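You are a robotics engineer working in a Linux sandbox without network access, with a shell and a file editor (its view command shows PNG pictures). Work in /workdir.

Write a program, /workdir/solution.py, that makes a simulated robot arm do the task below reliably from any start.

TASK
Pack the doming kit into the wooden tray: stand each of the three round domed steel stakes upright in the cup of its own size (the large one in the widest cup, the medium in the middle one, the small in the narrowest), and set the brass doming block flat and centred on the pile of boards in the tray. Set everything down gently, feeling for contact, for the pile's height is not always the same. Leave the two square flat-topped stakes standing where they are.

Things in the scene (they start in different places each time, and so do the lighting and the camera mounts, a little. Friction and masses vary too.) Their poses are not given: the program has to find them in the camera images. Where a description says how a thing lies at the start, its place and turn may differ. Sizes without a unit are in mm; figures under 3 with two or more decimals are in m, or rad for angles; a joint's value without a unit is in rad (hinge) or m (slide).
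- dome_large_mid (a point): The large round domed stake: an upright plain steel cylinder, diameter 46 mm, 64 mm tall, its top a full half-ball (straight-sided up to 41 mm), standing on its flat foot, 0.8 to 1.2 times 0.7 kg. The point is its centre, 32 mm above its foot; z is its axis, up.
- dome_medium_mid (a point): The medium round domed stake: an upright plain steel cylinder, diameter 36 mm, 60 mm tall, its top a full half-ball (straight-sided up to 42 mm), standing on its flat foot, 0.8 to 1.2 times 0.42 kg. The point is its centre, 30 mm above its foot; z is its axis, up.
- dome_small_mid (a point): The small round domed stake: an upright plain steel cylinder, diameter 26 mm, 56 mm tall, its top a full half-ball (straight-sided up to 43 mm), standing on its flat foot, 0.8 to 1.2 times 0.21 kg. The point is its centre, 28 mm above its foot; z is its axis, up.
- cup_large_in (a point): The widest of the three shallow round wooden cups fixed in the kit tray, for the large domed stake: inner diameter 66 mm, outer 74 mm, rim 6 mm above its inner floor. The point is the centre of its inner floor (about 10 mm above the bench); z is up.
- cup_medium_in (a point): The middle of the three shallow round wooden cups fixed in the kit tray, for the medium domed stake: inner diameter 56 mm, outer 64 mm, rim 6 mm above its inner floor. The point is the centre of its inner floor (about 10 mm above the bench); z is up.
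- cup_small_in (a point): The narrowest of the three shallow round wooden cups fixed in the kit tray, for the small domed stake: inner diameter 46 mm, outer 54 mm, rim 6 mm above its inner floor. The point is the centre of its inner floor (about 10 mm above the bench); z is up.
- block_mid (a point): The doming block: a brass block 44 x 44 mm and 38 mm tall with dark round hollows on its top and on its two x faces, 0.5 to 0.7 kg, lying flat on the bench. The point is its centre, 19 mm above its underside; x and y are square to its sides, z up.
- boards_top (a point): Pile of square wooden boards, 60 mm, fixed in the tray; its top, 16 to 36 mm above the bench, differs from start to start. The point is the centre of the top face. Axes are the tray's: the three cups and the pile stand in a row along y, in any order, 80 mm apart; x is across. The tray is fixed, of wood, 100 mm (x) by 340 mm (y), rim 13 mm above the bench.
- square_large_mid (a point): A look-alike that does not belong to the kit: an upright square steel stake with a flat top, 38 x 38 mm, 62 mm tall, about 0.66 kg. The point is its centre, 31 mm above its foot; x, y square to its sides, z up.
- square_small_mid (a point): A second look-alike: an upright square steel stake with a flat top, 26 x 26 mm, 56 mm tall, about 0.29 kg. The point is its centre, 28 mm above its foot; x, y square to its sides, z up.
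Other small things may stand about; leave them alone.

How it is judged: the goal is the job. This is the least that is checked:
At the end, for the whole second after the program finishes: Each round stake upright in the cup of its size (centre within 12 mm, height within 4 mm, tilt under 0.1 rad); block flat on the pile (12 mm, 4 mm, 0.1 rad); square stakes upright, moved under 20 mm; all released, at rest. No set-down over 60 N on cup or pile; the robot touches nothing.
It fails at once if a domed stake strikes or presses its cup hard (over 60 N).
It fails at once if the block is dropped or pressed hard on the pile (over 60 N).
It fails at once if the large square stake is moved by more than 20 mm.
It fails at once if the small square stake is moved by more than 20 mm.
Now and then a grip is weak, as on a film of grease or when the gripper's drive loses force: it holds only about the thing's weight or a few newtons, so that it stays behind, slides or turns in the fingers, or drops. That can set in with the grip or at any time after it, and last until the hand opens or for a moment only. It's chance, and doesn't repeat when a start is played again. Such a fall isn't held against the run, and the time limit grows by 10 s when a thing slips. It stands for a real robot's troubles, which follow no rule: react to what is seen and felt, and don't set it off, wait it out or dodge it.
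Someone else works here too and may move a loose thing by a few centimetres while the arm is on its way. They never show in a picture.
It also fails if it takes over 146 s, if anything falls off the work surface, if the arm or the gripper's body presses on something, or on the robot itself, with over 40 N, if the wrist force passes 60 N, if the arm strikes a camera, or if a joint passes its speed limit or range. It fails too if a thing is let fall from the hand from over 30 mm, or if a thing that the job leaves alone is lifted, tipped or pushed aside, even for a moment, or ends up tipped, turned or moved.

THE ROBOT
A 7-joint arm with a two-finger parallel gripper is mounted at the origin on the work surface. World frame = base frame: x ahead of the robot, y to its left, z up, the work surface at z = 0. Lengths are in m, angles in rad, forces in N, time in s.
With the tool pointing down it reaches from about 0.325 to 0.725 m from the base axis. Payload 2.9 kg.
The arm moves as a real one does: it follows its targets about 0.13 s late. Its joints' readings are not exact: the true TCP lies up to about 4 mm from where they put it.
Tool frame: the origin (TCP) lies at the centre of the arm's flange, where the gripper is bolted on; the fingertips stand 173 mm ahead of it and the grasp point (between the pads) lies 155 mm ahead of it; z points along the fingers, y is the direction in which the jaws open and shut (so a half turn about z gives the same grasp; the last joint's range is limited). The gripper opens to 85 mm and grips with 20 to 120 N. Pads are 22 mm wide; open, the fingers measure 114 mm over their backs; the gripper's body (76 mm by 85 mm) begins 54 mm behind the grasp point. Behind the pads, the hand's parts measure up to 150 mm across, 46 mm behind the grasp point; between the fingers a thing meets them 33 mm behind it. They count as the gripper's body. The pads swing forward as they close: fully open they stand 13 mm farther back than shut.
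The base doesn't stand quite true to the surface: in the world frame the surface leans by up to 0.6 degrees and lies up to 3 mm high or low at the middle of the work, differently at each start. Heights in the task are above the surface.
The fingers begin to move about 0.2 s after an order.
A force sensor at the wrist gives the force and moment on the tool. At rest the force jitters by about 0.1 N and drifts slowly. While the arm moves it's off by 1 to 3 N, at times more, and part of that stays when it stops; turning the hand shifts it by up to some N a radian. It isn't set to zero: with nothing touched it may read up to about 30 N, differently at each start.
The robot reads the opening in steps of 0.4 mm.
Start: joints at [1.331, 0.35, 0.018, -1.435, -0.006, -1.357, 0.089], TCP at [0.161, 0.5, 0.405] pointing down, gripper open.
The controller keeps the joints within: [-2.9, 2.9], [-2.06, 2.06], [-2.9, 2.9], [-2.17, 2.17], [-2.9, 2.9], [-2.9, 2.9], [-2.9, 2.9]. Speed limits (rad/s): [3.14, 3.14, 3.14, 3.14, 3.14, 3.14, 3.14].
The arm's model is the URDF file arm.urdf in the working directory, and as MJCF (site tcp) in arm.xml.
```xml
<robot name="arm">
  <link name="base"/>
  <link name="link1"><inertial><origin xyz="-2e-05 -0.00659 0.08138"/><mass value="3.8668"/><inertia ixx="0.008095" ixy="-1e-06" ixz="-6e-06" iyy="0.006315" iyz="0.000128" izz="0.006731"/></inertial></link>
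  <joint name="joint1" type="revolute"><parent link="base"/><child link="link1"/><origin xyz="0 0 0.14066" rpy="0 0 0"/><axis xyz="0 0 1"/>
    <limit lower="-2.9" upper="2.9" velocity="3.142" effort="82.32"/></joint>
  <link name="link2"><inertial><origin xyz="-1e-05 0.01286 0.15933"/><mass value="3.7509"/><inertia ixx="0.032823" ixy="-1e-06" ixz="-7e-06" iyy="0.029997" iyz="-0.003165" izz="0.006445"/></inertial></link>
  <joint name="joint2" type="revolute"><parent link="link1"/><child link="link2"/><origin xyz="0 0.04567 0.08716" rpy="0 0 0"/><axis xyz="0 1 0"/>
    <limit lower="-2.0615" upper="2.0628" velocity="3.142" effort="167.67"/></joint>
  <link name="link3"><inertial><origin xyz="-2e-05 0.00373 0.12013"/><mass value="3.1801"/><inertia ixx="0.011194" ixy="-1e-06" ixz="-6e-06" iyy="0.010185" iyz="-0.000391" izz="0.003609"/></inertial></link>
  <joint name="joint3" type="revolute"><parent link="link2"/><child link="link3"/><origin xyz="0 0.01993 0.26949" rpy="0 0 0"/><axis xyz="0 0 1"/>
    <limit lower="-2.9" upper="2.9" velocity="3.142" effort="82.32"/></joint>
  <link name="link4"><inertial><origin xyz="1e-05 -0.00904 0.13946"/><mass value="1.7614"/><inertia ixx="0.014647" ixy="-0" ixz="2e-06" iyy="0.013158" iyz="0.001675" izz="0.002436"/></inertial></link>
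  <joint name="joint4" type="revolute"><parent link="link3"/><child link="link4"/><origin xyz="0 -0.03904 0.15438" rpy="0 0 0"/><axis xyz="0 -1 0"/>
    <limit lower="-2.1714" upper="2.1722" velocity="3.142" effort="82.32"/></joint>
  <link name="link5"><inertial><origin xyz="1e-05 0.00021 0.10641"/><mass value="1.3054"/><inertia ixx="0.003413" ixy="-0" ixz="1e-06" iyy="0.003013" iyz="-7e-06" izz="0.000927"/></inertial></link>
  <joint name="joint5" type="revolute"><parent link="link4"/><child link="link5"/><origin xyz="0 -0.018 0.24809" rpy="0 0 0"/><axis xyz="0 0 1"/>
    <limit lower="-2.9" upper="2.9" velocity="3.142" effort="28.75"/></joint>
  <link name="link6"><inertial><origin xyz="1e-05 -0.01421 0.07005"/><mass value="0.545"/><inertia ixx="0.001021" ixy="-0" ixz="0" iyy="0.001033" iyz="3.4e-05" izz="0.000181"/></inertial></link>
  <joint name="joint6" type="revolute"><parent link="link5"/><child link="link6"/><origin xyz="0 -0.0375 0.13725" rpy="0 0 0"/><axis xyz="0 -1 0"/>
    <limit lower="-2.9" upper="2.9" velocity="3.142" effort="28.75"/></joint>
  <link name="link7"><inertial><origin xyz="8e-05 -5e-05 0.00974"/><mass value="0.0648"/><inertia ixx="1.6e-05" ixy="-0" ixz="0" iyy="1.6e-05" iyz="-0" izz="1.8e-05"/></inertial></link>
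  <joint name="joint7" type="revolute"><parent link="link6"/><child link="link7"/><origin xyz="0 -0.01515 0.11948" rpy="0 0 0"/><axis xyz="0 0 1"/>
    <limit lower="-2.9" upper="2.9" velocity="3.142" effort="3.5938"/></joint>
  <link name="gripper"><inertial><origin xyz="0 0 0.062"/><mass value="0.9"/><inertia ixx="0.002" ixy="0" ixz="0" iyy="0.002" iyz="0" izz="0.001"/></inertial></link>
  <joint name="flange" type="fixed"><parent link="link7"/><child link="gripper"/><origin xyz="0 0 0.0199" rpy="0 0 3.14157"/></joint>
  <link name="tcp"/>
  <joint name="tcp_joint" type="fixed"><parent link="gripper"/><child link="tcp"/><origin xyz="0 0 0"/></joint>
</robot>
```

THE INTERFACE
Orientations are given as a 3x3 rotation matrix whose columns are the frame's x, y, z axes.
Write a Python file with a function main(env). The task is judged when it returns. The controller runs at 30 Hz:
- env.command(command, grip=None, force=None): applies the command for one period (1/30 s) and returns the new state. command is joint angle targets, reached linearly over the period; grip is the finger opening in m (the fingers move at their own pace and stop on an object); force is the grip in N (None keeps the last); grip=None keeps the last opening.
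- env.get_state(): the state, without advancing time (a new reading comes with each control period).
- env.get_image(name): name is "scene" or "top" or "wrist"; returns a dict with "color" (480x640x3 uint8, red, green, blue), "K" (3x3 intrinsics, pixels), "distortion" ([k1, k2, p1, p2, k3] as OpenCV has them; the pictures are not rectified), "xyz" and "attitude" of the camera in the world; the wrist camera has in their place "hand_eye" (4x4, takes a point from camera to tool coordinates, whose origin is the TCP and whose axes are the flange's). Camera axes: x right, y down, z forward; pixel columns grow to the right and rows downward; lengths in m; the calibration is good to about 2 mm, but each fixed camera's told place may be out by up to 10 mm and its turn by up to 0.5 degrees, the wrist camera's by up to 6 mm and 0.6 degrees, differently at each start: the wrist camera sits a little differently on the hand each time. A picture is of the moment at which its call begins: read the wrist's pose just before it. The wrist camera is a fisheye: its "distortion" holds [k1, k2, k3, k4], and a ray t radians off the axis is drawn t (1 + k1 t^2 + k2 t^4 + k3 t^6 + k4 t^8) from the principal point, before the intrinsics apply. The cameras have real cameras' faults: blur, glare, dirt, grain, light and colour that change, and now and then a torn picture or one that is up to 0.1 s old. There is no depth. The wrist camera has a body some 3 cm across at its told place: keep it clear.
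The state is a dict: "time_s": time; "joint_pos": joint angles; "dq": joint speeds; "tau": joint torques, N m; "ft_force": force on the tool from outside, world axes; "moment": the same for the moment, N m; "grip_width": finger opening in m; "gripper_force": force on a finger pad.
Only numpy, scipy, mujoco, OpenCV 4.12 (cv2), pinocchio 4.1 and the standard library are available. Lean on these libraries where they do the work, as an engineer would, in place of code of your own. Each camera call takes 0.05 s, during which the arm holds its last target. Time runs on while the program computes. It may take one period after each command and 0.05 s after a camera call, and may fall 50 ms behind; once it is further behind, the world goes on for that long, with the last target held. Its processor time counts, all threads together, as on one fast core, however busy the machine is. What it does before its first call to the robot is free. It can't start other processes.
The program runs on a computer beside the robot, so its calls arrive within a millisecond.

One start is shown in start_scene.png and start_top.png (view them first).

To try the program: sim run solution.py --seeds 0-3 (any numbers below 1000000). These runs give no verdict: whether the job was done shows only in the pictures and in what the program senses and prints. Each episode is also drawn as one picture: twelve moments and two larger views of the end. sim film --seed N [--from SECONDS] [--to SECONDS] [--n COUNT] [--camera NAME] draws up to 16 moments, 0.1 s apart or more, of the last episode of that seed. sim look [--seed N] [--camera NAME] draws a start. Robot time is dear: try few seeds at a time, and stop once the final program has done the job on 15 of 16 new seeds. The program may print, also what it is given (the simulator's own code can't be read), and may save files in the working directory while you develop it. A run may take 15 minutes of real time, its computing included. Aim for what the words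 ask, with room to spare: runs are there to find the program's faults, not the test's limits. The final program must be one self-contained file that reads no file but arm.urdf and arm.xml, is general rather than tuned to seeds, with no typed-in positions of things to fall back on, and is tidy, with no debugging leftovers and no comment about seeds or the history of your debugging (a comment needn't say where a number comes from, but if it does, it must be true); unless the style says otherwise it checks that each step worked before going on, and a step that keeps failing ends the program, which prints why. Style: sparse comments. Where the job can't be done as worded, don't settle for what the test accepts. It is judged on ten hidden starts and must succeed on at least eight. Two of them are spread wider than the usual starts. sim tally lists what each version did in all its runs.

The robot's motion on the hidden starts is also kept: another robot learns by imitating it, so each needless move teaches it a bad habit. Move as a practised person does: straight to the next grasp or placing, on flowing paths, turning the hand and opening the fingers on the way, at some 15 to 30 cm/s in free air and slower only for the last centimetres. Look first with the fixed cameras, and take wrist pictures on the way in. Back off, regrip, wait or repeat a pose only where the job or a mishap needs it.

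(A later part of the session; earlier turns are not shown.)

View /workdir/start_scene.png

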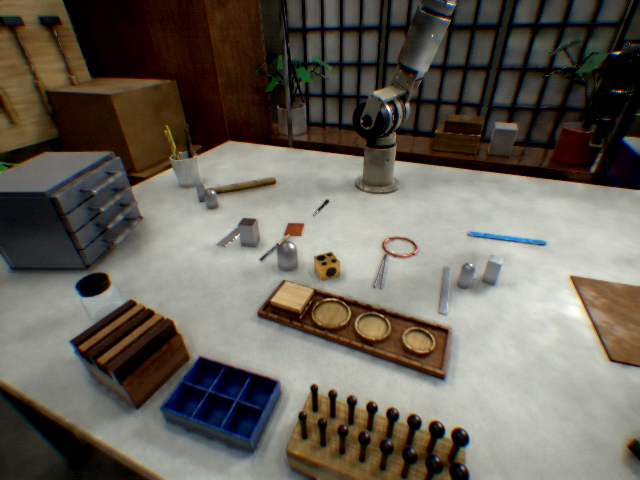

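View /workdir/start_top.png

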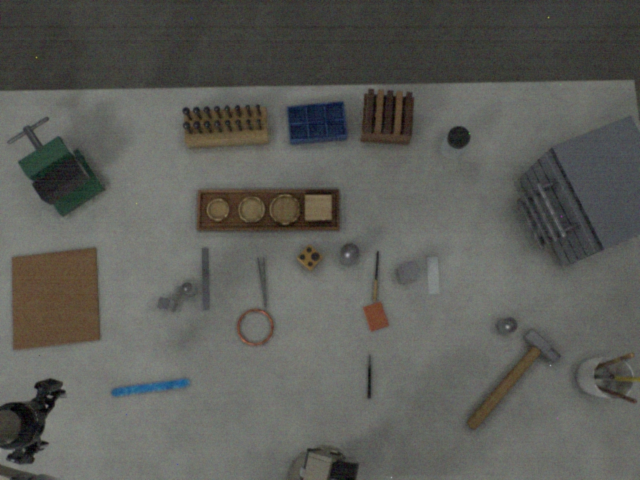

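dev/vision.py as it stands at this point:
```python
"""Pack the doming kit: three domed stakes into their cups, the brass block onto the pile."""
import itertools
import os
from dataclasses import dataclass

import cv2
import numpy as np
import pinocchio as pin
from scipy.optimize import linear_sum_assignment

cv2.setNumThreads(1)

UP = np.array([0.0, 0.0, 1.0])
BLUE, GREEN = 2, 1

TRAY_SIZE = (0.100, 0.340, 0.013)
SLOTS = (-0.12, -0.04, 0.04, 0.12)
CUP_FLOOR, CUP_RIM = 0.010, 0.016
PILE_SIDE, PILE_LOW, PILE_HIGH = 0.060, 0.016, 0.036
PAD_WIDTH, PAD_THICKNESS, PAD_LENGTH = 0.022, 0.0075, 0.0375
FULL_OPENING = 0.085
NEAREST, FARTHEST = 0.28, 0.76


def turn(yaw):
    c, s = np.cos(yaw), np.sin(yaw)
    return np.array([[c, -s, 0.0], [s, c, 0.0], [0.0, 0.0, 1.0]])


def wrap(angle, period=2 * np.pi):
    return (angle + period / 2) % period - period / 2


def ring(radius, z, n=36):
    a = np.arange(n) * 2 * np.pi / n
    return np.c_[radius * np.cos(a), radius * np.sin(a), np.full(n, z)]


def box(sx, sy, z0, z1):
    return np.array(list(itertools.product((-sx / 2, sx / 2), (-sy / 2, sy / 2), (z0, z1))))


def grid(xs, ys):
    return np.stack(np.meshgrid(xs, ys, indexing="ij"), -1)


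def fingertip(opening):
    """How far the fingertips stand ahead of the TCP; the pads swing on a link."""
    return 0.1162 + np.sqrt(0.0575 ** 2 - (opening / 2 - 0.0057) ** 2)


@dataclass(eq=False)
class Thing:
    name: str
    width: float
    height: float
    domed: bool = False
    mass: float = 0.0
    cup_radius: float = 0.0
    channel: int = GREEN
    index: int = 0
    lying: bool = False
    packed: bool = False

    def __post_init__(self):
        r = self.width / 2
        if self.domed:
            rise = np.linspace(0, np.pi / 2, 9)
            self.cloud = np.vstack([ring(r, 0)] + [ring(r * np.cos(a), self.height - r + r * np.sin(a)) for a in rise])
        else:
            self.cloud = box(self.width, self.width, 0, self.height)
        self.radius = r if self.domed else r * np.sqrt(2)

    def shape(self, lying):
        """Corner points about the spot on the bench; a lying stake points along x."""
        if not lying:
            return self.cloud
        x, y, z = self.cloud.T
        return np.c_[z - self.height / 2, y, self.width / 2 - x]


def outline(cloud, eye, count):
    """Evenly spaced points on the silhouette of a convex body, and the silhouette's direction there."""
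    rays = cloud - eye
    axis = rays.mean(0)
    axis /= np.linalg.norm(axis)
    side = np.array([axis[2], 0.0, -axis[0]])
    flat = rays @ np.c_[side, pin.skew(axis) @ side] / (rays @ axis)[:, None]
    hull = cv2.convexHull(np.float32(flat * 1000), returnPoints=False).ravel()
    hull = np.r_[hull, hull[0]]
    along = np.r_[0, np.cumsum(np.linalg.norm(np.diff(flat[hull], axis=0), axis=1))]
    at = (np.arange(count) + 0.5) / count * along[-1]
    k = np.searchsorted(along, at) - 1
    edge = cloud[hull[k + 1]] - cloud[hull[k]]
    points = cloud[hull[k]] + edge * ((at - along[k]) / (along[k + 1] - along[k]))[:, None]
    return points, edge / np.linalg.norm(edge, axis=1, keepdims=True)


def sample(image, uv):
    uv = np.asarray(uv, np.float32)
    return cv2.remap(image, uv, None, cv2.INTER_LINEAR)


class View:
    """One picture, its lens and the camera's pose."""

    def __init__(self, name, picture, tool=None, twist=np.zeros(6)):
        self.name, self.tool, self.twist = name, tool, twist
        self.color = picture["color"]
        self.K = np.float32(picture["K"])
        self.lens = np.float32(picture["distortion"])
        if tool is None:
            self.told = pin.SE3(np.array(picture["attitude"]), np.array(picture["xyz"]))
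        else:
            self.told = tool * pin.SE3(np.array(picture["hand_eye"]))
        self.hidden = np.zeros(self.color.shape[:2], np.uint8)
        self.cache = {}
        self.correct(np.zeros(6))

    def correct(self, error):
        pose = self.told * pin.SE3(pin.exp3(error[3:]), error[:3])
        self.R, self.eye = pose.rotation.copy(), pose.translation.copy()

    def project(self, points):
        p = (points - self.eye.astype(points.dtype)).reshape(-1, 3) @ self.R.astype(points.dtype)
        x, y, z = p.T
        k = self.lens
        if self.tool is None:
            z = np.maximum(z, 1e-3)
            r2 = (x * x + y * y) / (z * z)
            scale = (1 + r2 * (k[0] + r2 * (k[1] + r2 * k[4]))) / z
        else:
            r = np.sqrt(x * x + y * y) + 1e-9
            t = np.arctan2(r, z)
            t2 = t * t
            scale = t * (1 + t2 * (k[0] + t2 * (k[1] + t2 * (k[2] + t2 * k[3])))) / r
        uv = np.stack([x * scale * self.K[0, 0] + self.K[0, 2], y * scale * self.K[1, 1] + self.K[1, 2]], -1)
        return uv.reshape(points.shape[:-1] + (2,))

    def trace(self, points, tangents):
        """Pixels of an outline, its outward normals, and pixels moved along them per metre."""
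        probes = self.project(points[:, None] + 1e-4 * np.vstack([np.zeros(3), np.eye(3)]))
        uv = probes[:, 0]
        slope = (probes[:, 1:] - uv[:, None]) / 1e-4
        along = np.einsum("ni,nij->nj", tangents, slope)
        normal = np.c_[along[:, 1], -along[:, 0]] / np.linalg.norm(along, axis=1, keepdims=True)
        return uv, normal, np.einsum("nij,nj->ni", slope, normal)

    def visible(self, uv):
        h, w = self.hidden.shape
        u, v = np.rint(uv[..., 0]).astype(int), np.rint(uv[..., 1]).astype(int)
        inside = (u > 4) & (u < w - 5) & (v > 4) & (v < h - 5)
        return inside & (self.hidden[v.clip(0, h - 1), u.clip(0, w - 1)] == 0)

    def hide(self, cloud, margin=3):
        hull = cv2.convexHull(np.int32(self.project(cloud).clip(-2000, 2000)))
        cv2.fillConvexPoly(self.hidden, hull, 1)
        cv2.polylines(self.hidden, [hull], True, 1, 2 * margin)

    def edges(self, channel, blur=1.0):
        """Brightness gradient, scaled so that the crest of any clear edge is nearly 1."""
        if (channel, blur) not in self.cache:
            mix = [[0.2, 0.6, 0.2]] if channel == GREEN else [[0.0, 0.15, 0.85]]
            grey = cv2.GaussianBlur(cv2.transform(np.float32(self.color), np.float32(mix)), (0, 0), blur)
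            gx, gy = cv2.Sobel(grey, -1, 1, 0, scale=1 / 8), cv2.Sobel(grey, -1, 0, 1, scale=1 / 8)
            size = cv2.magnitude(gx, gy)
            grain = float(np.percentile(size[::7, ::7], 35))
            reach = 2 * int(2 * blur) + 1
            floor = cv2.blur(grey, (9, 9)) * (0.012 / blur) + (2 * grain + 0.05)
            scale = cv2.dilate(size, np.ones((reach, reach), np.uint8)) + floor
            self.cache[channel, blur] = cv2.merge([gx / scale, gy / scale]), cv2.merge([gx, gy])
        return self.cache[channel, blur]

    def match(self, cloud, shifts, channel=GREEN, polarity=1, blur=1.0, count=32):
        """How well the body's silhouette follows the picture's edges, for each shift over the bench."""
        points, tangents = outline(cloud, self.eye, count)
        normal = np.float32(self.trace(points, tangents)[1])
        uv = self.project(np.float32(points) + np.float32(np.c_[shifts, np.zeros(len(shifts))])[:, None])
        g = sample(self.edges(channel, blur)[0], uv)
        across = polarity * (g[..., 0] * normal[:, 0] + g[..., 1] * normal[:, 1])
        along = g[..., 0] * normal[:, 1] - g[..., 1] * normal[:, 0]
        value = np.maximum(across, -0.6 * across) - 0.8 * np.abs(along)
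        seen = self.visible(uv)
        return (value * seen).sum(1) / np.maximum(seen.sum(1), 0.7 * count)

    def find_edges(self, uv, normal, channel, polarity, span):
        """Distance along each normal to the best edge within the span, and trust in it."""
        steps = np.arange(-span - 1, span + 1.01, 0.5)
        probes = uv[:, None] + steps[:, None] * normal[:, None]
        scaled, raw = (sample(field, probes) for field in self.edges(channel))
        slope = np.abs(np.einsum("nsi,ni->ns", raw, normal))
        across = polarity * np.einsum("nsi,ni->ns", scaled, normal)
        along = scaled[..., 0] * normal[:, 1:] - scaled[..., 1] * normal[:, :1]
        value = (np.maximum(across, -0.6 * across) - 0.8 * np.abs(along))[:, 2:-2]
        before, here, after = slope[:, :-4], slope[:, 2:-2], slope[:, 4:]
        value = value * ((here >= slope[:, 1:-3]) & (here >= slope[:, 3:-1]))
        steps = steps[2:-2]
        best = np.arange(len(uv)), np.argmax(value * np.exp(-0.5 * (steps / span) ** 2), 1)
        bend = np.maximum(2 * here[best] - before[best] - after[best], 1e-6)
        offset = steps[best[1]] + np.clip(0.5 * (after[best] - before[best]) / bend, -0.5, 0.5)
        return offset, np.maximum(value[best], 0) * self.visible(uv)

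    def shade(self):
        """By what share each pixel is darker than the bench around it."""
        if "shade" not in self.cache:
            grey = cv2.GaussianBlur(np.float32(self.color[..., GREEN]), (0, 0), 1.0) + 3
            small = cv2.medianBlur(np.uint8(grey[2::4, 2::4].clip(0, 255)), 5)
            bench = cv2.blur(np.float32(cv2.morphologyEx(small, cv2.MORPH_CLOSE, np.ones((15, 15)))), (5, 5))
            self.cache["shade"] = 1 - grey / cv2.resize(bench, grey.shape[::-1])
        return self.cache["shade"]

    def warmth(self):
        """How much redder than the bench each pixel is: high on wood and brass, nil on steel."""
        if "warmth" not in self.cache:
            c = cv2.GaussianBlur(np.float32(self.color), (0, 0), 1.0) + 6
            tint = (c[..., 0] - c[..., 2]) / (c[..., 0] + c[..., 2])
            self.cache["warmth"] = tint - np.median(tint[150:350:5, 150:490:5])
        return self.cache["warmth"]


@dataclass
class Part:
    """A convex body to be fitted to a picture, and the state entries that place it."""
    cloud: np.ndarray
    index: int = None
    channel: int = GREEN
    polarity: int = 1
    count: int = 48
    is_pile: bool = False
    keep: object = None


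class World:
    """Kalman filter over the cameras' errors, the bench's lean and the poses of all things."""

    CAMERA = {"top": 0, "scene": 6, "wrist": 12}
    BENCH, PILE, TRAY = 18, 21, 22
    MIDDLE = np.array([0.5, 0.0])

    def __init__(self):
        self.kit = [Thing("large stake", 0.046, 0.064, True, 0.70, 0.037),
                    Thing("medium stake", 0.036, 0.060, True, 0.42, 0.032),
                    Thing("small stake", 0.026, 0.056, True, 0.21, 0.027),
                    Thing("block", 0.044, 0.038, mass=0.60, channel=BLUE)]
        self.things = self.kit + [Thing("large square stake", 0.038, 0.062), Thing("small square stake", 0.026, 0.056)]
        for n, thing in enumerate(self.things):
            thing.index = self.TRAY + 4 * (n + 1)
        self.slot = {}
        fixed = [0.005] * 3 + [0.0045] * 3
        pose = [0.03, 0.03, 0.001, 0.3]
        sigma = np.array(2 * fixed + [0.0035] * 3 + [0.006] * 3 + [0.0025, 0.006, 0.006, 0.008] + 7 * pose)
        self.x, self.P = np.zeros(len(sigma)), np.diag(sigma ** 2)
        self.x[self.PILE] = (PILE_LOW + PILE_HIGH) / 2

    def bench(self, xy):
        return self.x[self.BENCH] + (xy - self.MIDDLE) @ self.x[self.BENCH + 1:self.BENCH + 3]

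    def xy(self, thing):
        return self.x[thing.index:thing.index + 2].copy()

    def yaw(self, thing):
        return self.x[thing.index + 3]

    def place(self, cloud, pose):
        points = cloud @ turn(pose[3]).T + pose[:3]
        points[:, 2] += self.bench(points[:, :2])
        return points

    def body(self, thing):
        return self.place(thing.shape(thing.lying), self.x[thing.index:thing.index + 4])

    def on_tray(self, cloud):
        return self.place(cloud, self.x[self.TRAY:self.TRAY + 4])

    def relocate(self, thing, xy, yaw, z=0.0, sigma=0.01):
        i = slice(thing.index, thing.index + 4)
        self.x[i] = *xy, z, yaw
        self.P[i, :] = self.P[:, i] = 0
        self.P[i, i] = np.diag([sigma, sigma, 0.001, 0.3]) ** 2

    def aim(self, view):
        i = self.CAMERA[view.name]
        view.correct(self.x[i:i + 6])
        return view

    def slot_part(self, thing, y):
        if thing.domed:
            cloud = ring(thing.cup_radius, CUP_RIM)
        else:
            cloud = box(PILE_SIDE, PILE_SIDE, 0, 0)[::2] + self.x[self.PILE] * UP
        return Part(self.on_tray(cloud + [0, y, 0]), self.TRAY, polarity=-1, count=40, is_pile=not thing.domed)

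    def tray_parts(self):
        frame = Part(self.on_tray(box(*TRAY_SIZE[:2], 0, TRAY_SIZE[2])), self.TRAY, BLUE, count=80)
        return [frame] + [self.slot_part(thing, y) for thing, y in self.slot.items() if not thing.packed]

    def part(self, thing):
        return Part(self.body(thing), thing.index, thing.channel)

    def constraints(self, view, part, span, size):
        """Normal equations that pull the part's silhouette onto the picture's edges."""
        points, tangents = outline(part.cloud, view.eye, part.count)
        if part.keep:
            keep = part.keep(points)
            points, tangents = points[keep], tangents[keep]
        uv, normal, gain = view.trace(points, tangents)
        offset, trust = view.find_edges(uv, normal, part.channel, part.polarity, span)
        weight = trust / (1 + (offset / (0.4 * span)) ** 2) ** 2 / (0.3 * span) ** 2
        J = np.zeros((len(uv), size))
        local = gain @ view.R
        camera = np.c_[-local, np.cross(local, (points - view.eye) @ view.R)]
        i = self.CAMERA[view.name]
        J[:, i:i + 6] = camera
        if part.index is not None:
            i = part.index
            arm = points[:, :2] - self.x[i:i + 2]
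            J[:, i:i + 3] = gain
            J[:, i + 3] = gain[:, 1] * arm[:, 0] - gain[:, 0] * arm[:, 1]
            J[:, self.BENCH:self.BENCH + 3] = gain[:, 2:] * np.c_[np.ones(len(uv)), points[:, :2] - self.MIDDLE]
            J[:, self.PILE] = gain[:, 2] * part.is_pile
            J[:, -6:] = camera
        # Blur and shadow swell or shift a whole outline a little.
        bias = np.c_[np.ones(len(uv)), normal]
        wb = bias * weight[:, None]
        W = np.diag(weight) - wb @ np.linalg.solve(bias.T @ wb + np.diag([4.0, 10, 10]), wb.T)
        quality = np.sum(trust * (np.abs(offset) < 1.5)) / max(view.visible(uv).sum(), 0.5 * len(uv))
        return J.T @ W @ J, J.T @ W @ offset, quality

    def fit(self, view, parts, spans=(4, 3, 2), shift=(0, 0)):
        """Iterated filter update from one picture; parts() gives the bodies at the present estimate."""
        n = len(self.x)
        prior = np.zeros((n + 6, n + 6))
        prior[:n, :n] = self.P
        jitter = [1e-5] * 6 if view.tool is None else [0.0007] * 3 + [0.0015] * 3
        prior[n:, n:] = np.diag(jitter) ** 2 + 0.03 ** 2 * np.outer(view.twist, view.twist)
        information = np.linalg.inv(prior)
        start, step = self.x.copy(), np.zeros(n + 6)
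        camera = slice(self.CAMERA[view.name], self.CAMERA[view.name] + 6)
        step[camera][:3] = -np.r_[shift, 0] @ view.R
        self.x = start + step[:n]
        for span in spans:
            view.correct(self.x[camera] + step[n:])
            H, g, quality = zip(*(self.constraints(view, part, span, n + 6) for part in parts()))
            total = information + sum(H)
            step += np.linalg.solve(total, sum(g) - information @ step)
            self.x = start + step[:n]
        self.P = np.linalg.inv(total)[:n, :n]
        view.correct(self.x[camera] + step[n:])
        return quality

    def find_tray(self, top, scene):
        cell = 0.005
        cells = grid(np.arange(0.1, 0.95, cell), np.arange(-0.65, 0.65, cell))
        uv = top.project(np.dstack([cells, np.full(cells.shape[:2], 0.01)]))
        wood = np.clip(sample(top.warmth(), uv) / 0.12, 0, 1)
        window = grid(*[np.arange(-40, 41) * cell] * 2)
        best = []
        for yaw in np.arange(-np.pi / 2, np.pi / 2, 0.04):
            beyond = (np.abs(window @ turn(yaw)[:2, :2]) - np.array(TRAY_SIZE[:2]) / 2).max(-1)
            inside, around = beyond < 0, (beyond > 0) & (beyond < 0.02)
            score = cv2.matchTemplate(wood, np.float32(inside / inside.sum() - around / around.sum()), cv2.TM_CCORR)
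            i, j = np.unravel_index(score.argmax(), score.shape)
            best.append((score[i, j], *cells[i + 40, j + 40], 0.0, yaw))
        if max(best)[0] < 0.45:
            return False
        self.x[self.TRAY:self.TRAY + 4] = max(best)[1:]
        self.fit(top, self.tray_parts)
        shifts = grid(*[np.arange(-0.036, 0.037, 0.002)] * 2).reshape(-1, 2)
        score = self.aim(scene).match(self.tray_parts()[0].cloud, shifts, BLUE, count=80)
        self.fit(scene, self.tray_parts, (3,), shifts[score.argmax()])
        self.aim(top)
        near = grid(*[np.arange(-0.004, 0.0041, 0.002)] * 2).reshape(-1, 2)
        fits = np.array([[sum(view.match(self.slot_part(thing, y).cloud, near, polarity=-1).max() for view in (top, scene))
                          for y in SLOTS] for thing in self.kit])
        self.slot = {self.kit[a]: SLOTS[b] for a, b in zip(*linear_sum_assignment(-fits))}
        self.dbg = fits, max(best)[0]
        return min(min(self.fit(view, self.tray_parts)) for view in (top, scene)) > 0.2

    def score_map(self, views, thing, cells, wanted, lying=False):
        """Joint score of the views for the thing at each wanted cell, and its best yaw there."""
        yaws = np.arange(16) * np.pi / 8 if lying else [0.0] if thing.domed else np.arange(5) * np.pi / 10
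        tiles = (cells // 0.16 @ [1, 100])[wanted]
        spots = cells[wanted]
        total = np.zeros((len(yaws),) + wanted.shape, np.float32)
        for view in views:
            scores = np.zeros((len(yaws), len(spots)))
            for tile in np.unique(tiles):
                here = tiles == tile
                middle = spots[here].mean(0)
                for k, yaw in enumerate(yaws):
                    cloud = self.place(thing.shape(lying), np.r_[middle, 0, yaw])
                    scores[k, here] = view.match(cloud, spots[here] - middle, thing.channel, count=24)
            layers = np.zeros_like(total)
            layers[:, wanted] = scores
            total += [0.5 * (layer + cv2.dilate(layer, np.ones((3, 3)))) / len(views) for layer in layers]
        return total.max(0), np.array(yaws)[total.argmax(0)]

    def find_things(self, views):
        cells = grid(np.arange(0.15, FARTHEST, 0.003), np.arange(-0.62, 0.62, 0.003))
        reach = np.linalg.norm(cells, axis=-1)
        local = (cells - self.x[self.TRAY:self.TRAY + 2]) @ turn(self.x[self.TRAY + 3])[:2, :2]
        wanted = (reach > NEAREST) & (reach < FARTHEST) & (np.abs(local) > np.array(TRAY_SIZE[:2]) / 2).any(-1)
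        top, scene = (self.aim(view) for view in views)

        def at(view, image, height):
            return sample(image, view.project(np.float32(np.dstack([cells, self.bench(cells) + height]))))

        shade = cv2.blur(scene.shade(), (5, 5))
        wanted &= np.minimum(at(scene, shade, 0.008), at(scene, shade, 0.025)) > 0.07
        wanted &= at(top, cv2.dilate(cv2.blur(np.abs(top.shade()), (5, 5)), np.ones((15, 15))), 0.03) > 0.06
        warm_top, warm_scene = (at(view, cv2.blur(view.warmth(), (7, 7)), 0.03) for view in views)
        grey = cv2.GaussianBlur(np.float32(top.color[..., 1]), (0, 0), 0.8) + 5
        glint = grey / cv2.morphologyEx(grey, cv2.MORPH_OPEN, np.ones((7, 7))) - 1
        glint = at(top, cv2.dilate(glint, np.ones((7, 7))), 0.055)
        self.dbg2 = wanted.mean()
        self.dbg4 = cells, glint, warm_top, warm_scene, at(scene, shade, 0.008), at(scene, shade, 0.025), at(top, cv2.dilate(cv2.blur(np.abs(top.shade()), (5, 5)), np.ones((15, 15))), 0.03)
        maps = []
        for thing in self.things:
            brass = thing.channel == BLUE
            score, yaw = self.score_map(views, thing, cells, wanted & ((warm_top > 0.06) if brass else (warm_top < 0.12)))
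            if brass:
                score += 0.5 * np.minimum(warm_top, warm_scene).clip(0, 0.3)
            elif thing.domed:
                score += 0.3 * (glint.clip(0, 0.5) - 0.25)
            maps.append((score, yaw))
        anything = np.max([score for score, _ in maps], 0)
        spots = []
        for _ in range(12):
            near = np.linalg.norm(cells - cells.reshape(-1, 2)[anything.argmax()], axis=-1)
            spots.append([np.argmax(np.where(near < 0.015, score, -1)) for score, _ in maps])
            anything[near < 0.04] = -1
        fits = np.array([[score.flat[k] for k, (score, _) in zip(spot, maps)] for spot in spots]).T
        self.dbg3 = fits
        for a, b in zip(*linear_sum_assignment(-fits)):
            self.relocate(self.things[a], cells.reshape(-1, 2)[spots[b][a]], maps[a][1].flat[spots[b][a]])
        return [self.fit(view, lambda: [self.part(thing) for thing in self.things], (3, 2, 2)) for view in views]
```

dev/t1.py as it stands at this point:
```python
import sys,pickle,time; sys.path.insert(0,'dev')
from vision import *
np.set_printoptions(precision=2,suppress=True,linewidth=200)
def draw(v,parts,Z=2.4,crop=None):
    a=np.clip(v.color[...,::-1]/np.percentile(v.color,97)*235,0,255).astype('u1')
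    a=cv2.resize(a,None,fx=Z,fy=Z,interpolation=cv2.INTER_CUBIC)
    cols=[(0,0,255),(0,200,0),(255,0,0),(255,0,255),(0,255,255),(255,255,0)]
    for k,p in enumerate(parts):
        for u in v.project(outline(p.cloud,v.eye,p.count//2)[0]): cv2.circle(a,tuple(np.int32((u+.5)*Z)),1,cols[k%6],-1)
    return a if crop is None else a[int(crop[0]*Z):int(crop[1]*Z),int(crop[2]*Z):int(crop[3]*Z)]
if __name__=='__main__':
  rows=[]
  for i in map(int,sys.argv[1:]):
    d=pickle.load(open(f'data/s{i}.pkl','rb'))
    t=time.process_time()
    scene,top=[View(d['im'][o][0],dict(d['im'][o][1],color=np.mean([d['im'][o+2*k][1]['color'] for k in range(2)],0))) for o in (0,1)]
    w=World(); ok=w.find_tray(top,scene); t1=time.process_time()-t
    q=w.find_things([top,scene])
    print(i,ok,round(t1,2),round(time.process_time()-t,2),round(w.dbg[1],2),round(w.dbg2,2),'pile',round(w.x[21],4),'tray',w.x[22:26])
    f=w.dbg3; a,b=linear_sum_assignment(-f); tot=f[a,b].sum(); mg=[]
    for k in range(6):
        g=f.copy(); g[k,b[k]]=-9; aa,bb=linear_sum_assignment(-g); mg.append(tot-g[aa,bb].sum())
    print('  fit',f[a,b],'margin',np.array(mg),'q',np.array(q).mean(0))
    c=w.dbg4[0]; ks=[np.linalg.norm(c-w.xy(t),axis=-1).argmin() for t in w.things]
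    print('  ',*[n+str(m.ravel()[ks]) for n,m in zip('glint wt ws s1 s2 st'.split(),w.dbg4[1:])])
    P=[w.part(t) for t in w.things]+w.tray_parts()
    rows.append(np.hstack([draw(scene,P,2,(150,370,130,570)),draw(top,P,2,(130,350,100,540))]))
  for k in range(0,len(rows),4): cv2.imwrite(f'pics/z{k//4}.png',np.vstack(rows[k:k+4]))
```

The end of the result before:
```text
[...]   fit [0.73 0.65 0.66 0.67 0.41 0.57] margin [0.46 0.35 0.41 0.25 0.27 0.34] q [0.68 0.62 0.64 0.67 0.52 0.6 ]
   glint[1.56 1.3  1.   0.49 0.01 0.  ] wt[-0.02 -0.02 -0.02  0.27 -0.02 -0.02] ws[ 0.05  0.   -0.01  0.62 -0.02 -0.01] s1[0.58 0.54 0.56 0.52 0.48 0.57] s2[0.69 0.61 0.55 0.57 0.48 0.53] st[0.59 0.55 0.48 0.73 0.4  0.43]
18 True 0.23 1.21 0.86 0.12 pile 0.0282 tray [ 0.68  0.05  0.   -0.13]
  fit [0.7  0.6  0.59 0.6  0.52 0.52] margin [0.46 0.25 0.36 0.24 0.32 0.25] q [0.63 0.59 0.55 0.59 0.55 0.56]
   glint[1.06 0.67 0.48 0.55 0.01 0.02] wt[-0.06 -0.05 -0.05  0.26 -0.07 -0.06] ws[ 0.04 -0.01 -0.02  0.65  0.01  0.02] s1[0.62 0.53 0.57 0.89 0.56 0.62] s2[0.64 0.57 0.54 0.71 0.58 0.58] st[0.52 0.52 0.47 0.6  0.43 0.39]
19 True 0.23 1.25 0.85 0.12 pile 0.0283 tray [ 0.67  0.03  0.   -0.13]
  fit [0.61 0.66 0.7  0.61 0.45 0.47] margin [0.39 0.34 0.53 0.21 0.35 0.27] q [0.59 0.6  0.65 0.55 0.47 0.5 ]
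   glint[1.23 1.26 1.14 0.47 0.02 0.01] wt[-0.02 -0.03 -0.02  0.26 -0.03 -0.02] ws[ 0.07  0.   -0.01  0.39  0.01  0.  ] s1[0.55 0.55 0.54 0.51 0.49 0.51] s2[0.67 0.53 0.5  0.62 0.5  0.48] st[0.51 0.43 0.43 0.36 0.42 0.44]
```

```bash
cd /workdir; OMP_NUM_THREADS=1 python dev/t1.py 6 9 15 16 >/dev/null
```

View /workdir/pics/z0.png

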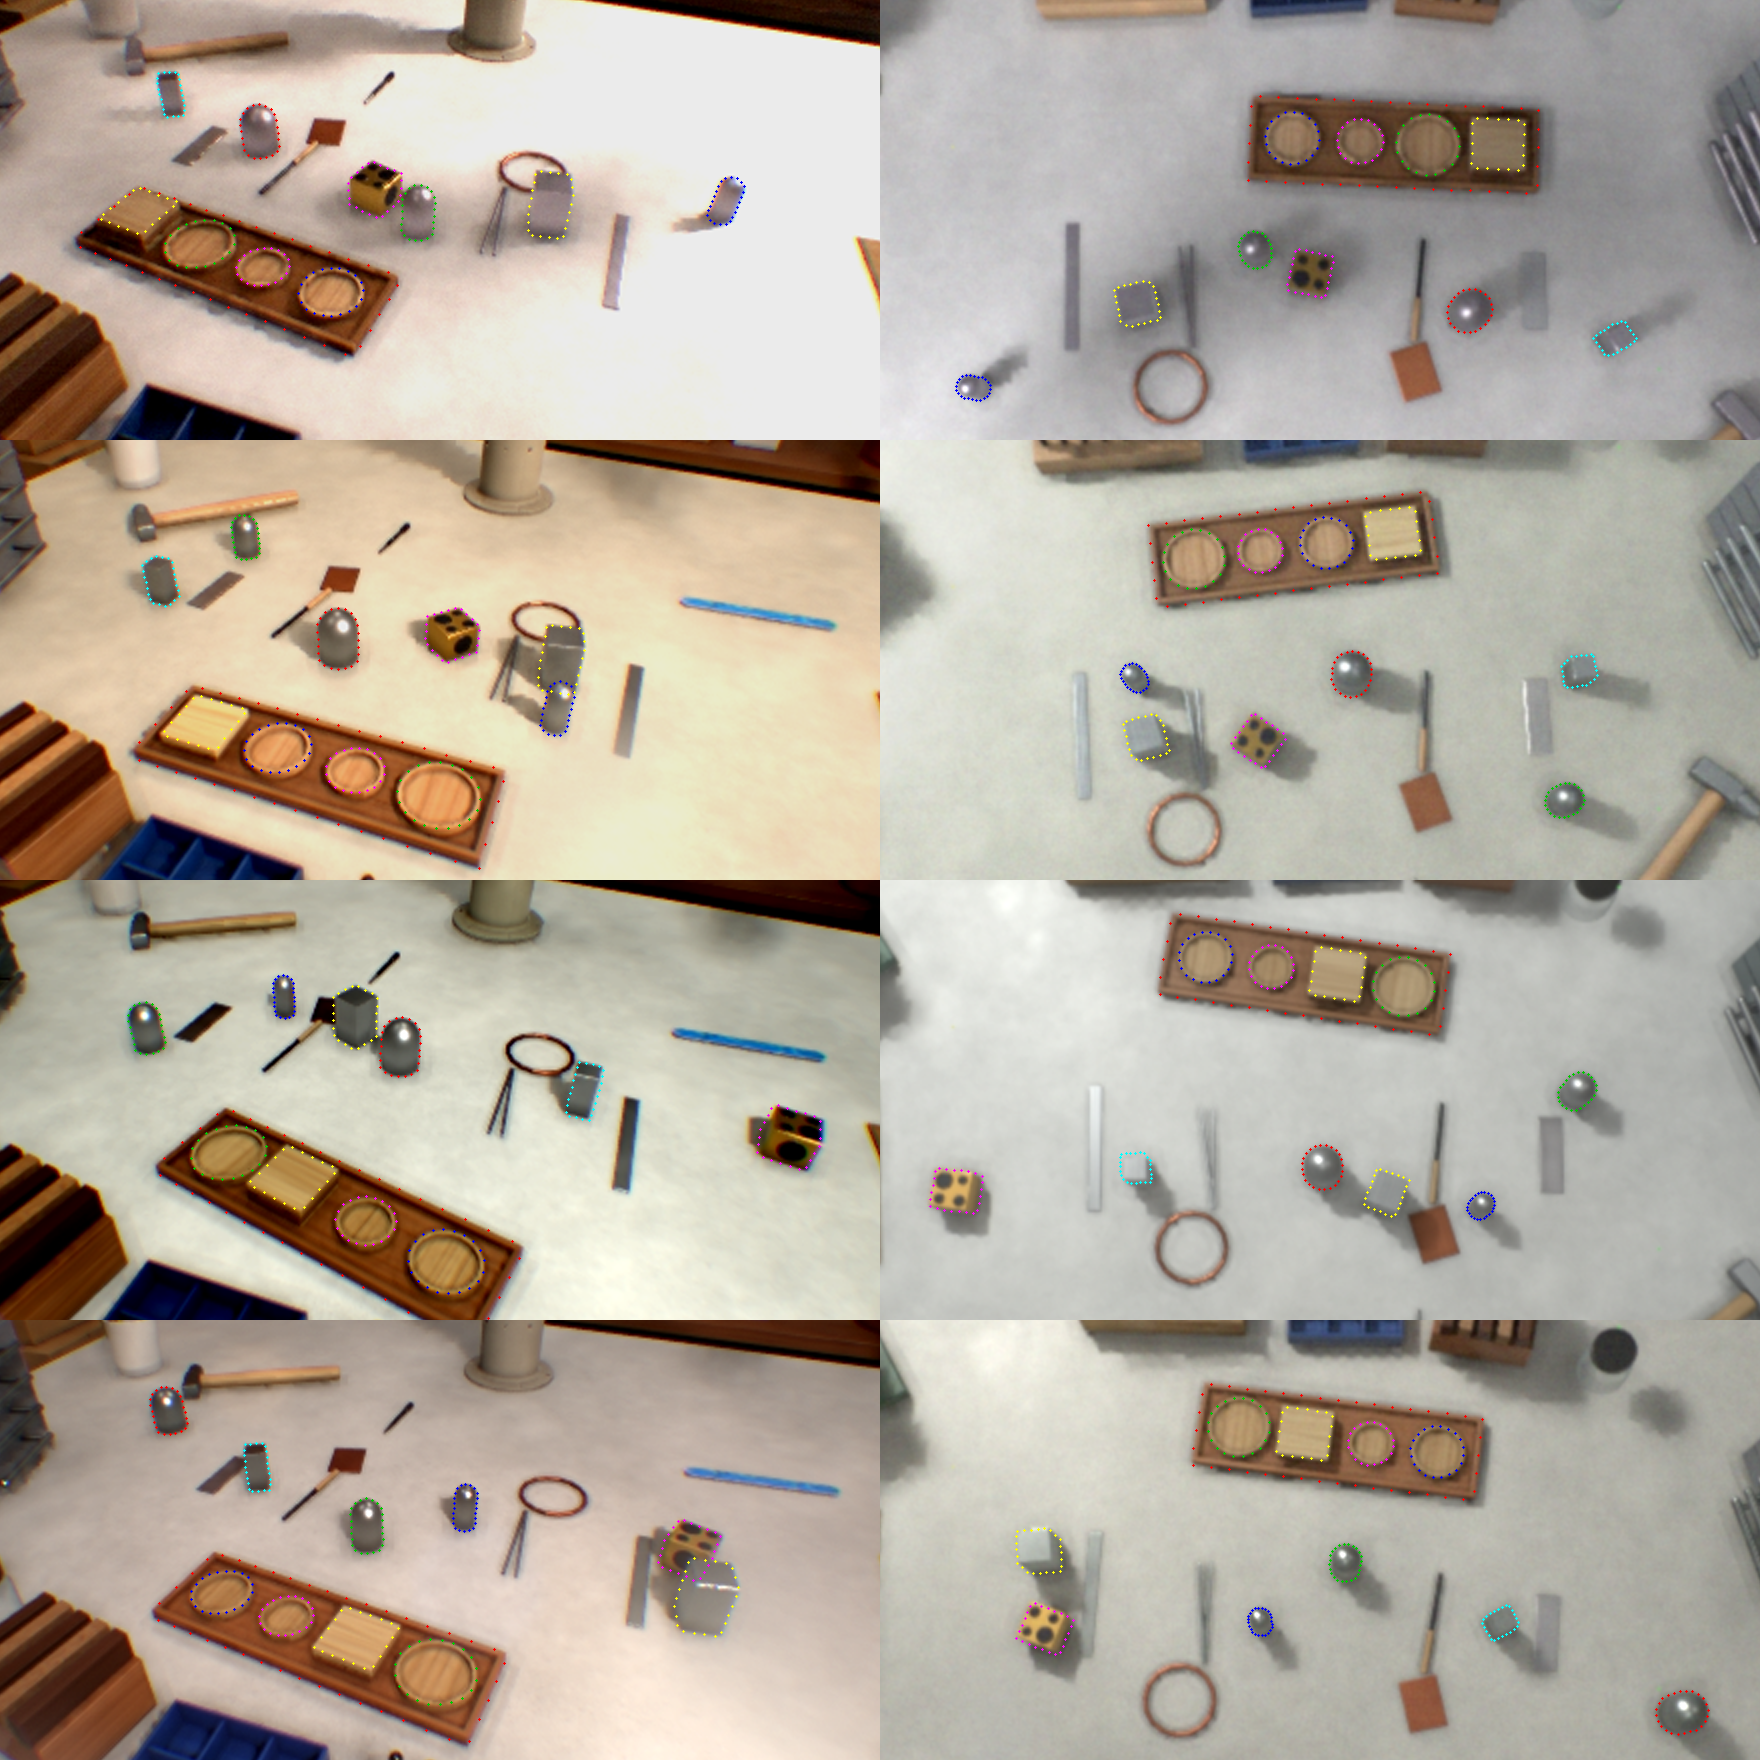

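```bash
cd /workdir; python - <<'E'
s=open('dev/vision.py').read()
a=s.index('    def find_things')
s=s[:a]+'''    def find_things(self, top, scene):
        cells = grid(np.arange(0.15, FARTHEST, 0.003), np.arange(-0.62, 0.62, 0.003))
        reach = np.linalg.norm(cells, axis=-1)
        free = (reach > NEAREST) & (reach < FARTHEST) & ~self.over_tray(cells)

        def at(view, image, height):
            return sample(image, self.aim(view).project(np.float32(np.dstack([cells, self.bench(cells) + height]))))

        shade = np.array([at(scene, cv2.blur(scene.shade(), (5, 5)), z) for z in (0.008, 0.025, 0.045)])
        free &= shade[:2].min(0) > 0.1
        free &= at(top, cv2.dilate(cv2.blur(np.abs(top.shade()), (5, 5)), np.ones((15, 15))), 0.03) > 0.15
        warmth = at(top, cv2.blur(top.warmth(), (7, 7)), 0.035)
        glint = at(top, top.glint(), 0.05).clip(0, 0.4)
        for group in (self.kit, self.things[len(self.kit):]):
            maps = []
            for thing in group:
                if thing.channel == BLUE:
                    likely, bonus = warmth > 0.06, 0.5 * glint + 0.5 * warmth.clip(0, 0.2)
                elif thing.domed:
                    likely, bonus = (warmth < 0.1) & (glint > 0.1), 0.5 * glint
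                else:
                    likely, bonus = warmth < 0.1, 0.6 * shade.min(0).clip(0, 0.3)
                score, yaw = self.score_map((top, scene), thing, cells, free & likely)
                maps.append((np.where(free & likely, score + bonus, 0), yaw))
            anything = np.max([score for score, _ in maps], 0)
            spots = []
            for _ in range(len(group) + 4):
                near = np.linalg.norm(cells - cells.reshape(-1, 2)[anything.argmax()], axis=-1)
                spots.append([np.argmax(np.where(near < 0.015, score, -1)) for score, _ in maps])
                anything[near < 0.04] = -1
            fits = np.array([[score.flat[k] for k, (score, _) in zip(spot, maps)] for spot in spots]).T
            self.dbg3.append(fits)
            for a, b in zip(*linear_sum_assignment(-fits)):
                if group is self.kit and fits[a, b] < 0.35:
                    return False
                xy = cells.reshape(-1, 2)[spots[b][a]]
                self.relocate(group[a], xy, maps[a][1].flat[spots[b][a]])
                free &= np.linalg.norm(cells - xy, axis=-1) > 0.045
            for view in (top, scene):
                self.fit(view, lambda: [self.part(thing) for thing in group], (3, 2, 2))
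        return True

    def over_tray(self, xy, margin=0.0):
        local = (xy - self.x[self.TRAY:self.TRAY + 2]) @ turn(self.x[self.TRAY + 3])[:2, :2]
        return (np.abs(local) < np.array(TRAY_SIZE[:2]) / 2 + margin).all(-1)

    def find_clutter(self, top, scene):
        """Points on whatever else stands up: where both cameras see something other than bench."""
        cells = grid(np.arange(0.1, 0.9, 0.007), np.arange(-0.7, 0.7, 0.007))
        heights = np.arange(0.004, 0.13, 0.01)
        voxels = np.float32([np.dstack([cells, self.bench(cells) + z]) for z in heights])
        solid = np.ones(voxels.shape[:3], bool)
        for view in (top, scene):
            self.aim(view)
            stuff = np.uint8((view.shade() > 0.22) | (np.abs(view.warmth()) > 0.13))
            stuff = cv2.morphologyEx(stuff, cv2.MORPH_CLOSE, np.ones((3, 3)))
            if view is top:
                for cloud in [self.body(thing) for thing in self.things] + [self.tray_parts()[0].cloud]:
                    hull = cv2.convexHull(np.int32(np.rint(view.project(cloud))))
                    cv2.fillConvexPoly(stuff, hull, 0)
                    cv2.polylines(stuff, [hull], True, 0, 5)
            solid &= np.array([sample(stuff, view.project(layer)) for layer in voxels]) > 0
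        tall = np.cumprod(solid, 0).sum(0)
        tall = cv2.morphologyEx(np.uint8(tall), cv2.MORPH_OPEN, np.ones((2, 2)), anchor=(0, 0))
        i, j = np.nonzero(tall > 1)
        self.clutter = voxels[tall[i, j] - 1, i, j]
'''
s=s.replace('''    def warmth(self):''','''    def glint(self):
        """Strength of small bright spots nearby, such as a lamp's highlight on a dome."""
        grey = cv2.GaussianBlur(np.float32(self.color[..., GREEN]), (0, 0), 0.8) + 5
        return cv2.dilate(grey / cv2.morphologyEx(grey, cv2.MORPH_OPEN, np.ones((7, 7))) - 1, np.ones((7, 7)))

    def warmth(self):''')
s=s.replace("        self.slot = {}\n","        self.slot = {}\n        self.dbg3 = []\n")
s=s.replace('''        tall = cv2.morphologyEx(np.uint8(tall), cv2.MORPH_OPEN, np.ones((2, 2)), anchor=(0, 0))
''','''        tall = cv2.medianBlur(np.uint8(tall), 3)
''')
open('dev/vision.py','w').write(s)
s=open('dev/t1.py').read()
a=s.index('    q=w.find'); b=s.index('    P=[')
s=s[:a]+'''    q=w.find_things(top,scene); t2=time.process_time()-t; w.find_clutter(top,scene)
    print(i,ok,q,round(t1,2),round(t2,2),round(time.process_time()-t,2),len(w.clutter),end='')
    for f in w.dbg3:
      a,b=linear_sum_assignment(-f); tot=f[a,b].sum(); mg=[]
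      for k in range(len(f)):
        g=f.copy(); g[k,b[k]]=-9; aa,bb=linear_sum_assignment(-g); mg.append(tot-g[aa,bb].sum())
      print('  fit',f[a,b],'margin',np.array(mg),end='')
    print()
'''+s[b:]
s=s.replace("    rows.append(np.hstack([draw(scene,P,2,(150,370,130,570)),draw(top,P,2,(130,350,100,540))]))","""    im=draw(top,P,1.5)
    for p in w.clutter:
        u=top.project(p[None].astype(float))[0]; c=cv2.applyColorMap(np.uint8([[min(max(p[2],0)/.12,1)*255]]),cv2.COLORMAP_JET)[0,0]
        cv2.circle(im,tuple(np.int32((u+.5)*1.5)),1,c.tolist(),-1)
    rows.append(im[90:630])""").replace("np.vstack(rows[k:k+4])","np.vstack([np.hstack(rows[k:k+2]),np.hstack(rows[k+2:k+4])])")
open('dev/t1.py','w').write(s)
E
OMP_NUM_THREADS=1 python dev/t1.py $(seq 0 19)
```

View /workdir/pics/z3.png

```text
0 True True 0.26 0.98 1.03 1842  fit [0.77 0.81 0.63 0.77] margin [0.41 0.3  0.19 0.28]  fit [0.64 0.65] margin [0.26 0.24]
1 True True 0.25 0.95 0.98 2254  fit [0.78 0.76 0.79 0.8 ] margin [0.44 0.44 0.45 0.31]  fit [0.73 0.72] margin [0.37 0.26]
2 True True 0.23 0.97 1.0 2089  fit [0.89 0.74 0.7  0.93] margin [0.5  0.39 0.35 0.41]  fit [0.65 0.56] margin [0.24 0.14]
3 True True 0.22 0.85 0.89 2042  fit [0.71 0.71 0.64 0.79] margin [0.39 0.24 0.25 0.45]  fit [0.57 0.64] margin [0.21 0.27]
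4 True True 0.28 1.11 1.15 2295  fit [0.72 0.64 0.69 0.89] margin [0.38 0.29 0.34 0.44]  fit [0.65 0.72] margin [0.26 0.25]
5 True True 0.24 0.96 1.0 2250  fit [0.76 0.8  0.71 0.87] margin [0.43 0.45 0.37 0.37]  fit [0.63 0.65] margin [0.23 0.17]
6 True True 0.21 0.99 1.02 1813  fit [0.83 0.59 0.66 0.82] margin [0.43 0.12 0.23 0.3 ]  fit [0.52 0.68] margin [0.1  0.25]
7 True True 0.23 0.93 0.96 1751  fit [0.82 0.68 0.83 0.87] margin [0.44 0.37 0.48 0.4 ]  fit [0.73 0.69] margin [0.29 0.23]
8 True True 0.22 0.78 0.8 1597  fit [0.67 0.61 0.61 0.84] margin [0.36 0.22 0.21 0.41]  fit [0.65 0.53] margin [0.31 0.13]
9 True True 0.24 0.9 0.93 2211  fit [0.81 0.77 0.58 0.92] margin [0.43 0.28 0.2  0.4 ]  fit [0.51 0.68] margin [0.12 0.22]
10 True True 0.17 0.66 0.68 1944  fit [0.73 0.77 0.68 0.92] margin [0.4  0.39 0.28 0.44]  fit [0.72 0.66] margin [0.32 0.26]
11 True True 0.25 1.03 1.07 2078  fit [0.81 0.74 0.71 0.8 ] margin [0.41 0.27 0.32 0.36]  fit [0.61 0.7 ] margin [0.21 0.3 ]
12 True True 0.26 0.91 0.96 2120  fit [0.67 0.68 0.64 0.9 ] margin [0.32 0.32 0.32 0.44]  fit [0.68 0.51] margin [0.3  0.12]
13 True True 0.23 0.96 1.0 2233  fit [0.78 0.69 0.68 0.89] margin [0.41 0.32 0.3  0.45]  fit [0.56 0.59] margin [0.18 0.16]
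14 True True 0.27 0.98 1.01 2188  fit [0.88 0.77 0.77 0.81] margin [0.58 0.48 0.48 0.33]  fit [0.71 0.56] margin [0.32 0.11]
15 True True 0.2 0.74 0.76 2082  fit [0.8  0.83 0.78 0.82] margin [0.5  0.49 0.39 0.46]  fit [0.56 0.48] margin [0.16 0.02]
16 True True 0.24 0.95 1.0 2117  fit [0.84 0.76 0.68 0.62] margin [0.45 0.4  0.31 0.12]  fit [0.4  0.64] margin [0.02 0.15]
17 True True 0.22 0.99 1.02 1857  fit [0.85 0.78 0.8  0.83] margin [0.53 0.53 0.45 0.35]  fit [0.59 0.75] margin [0.2  0.34]
18 True True 0.27 1.04 1.09 2327  fit [0.83 0.73 0.72 0.78] margin [0.46 0.34 0.4  0.32]  fit [0.71 0.71] margin [0.33 0.26]
19 True True 0.25 1.04 1.07 2045  fit [0.75 0.78 0.83 0.79] margin [0.4  0.4  0.49 0.29]  fit [0.63 0.65] margin [0.29 0.28]
```

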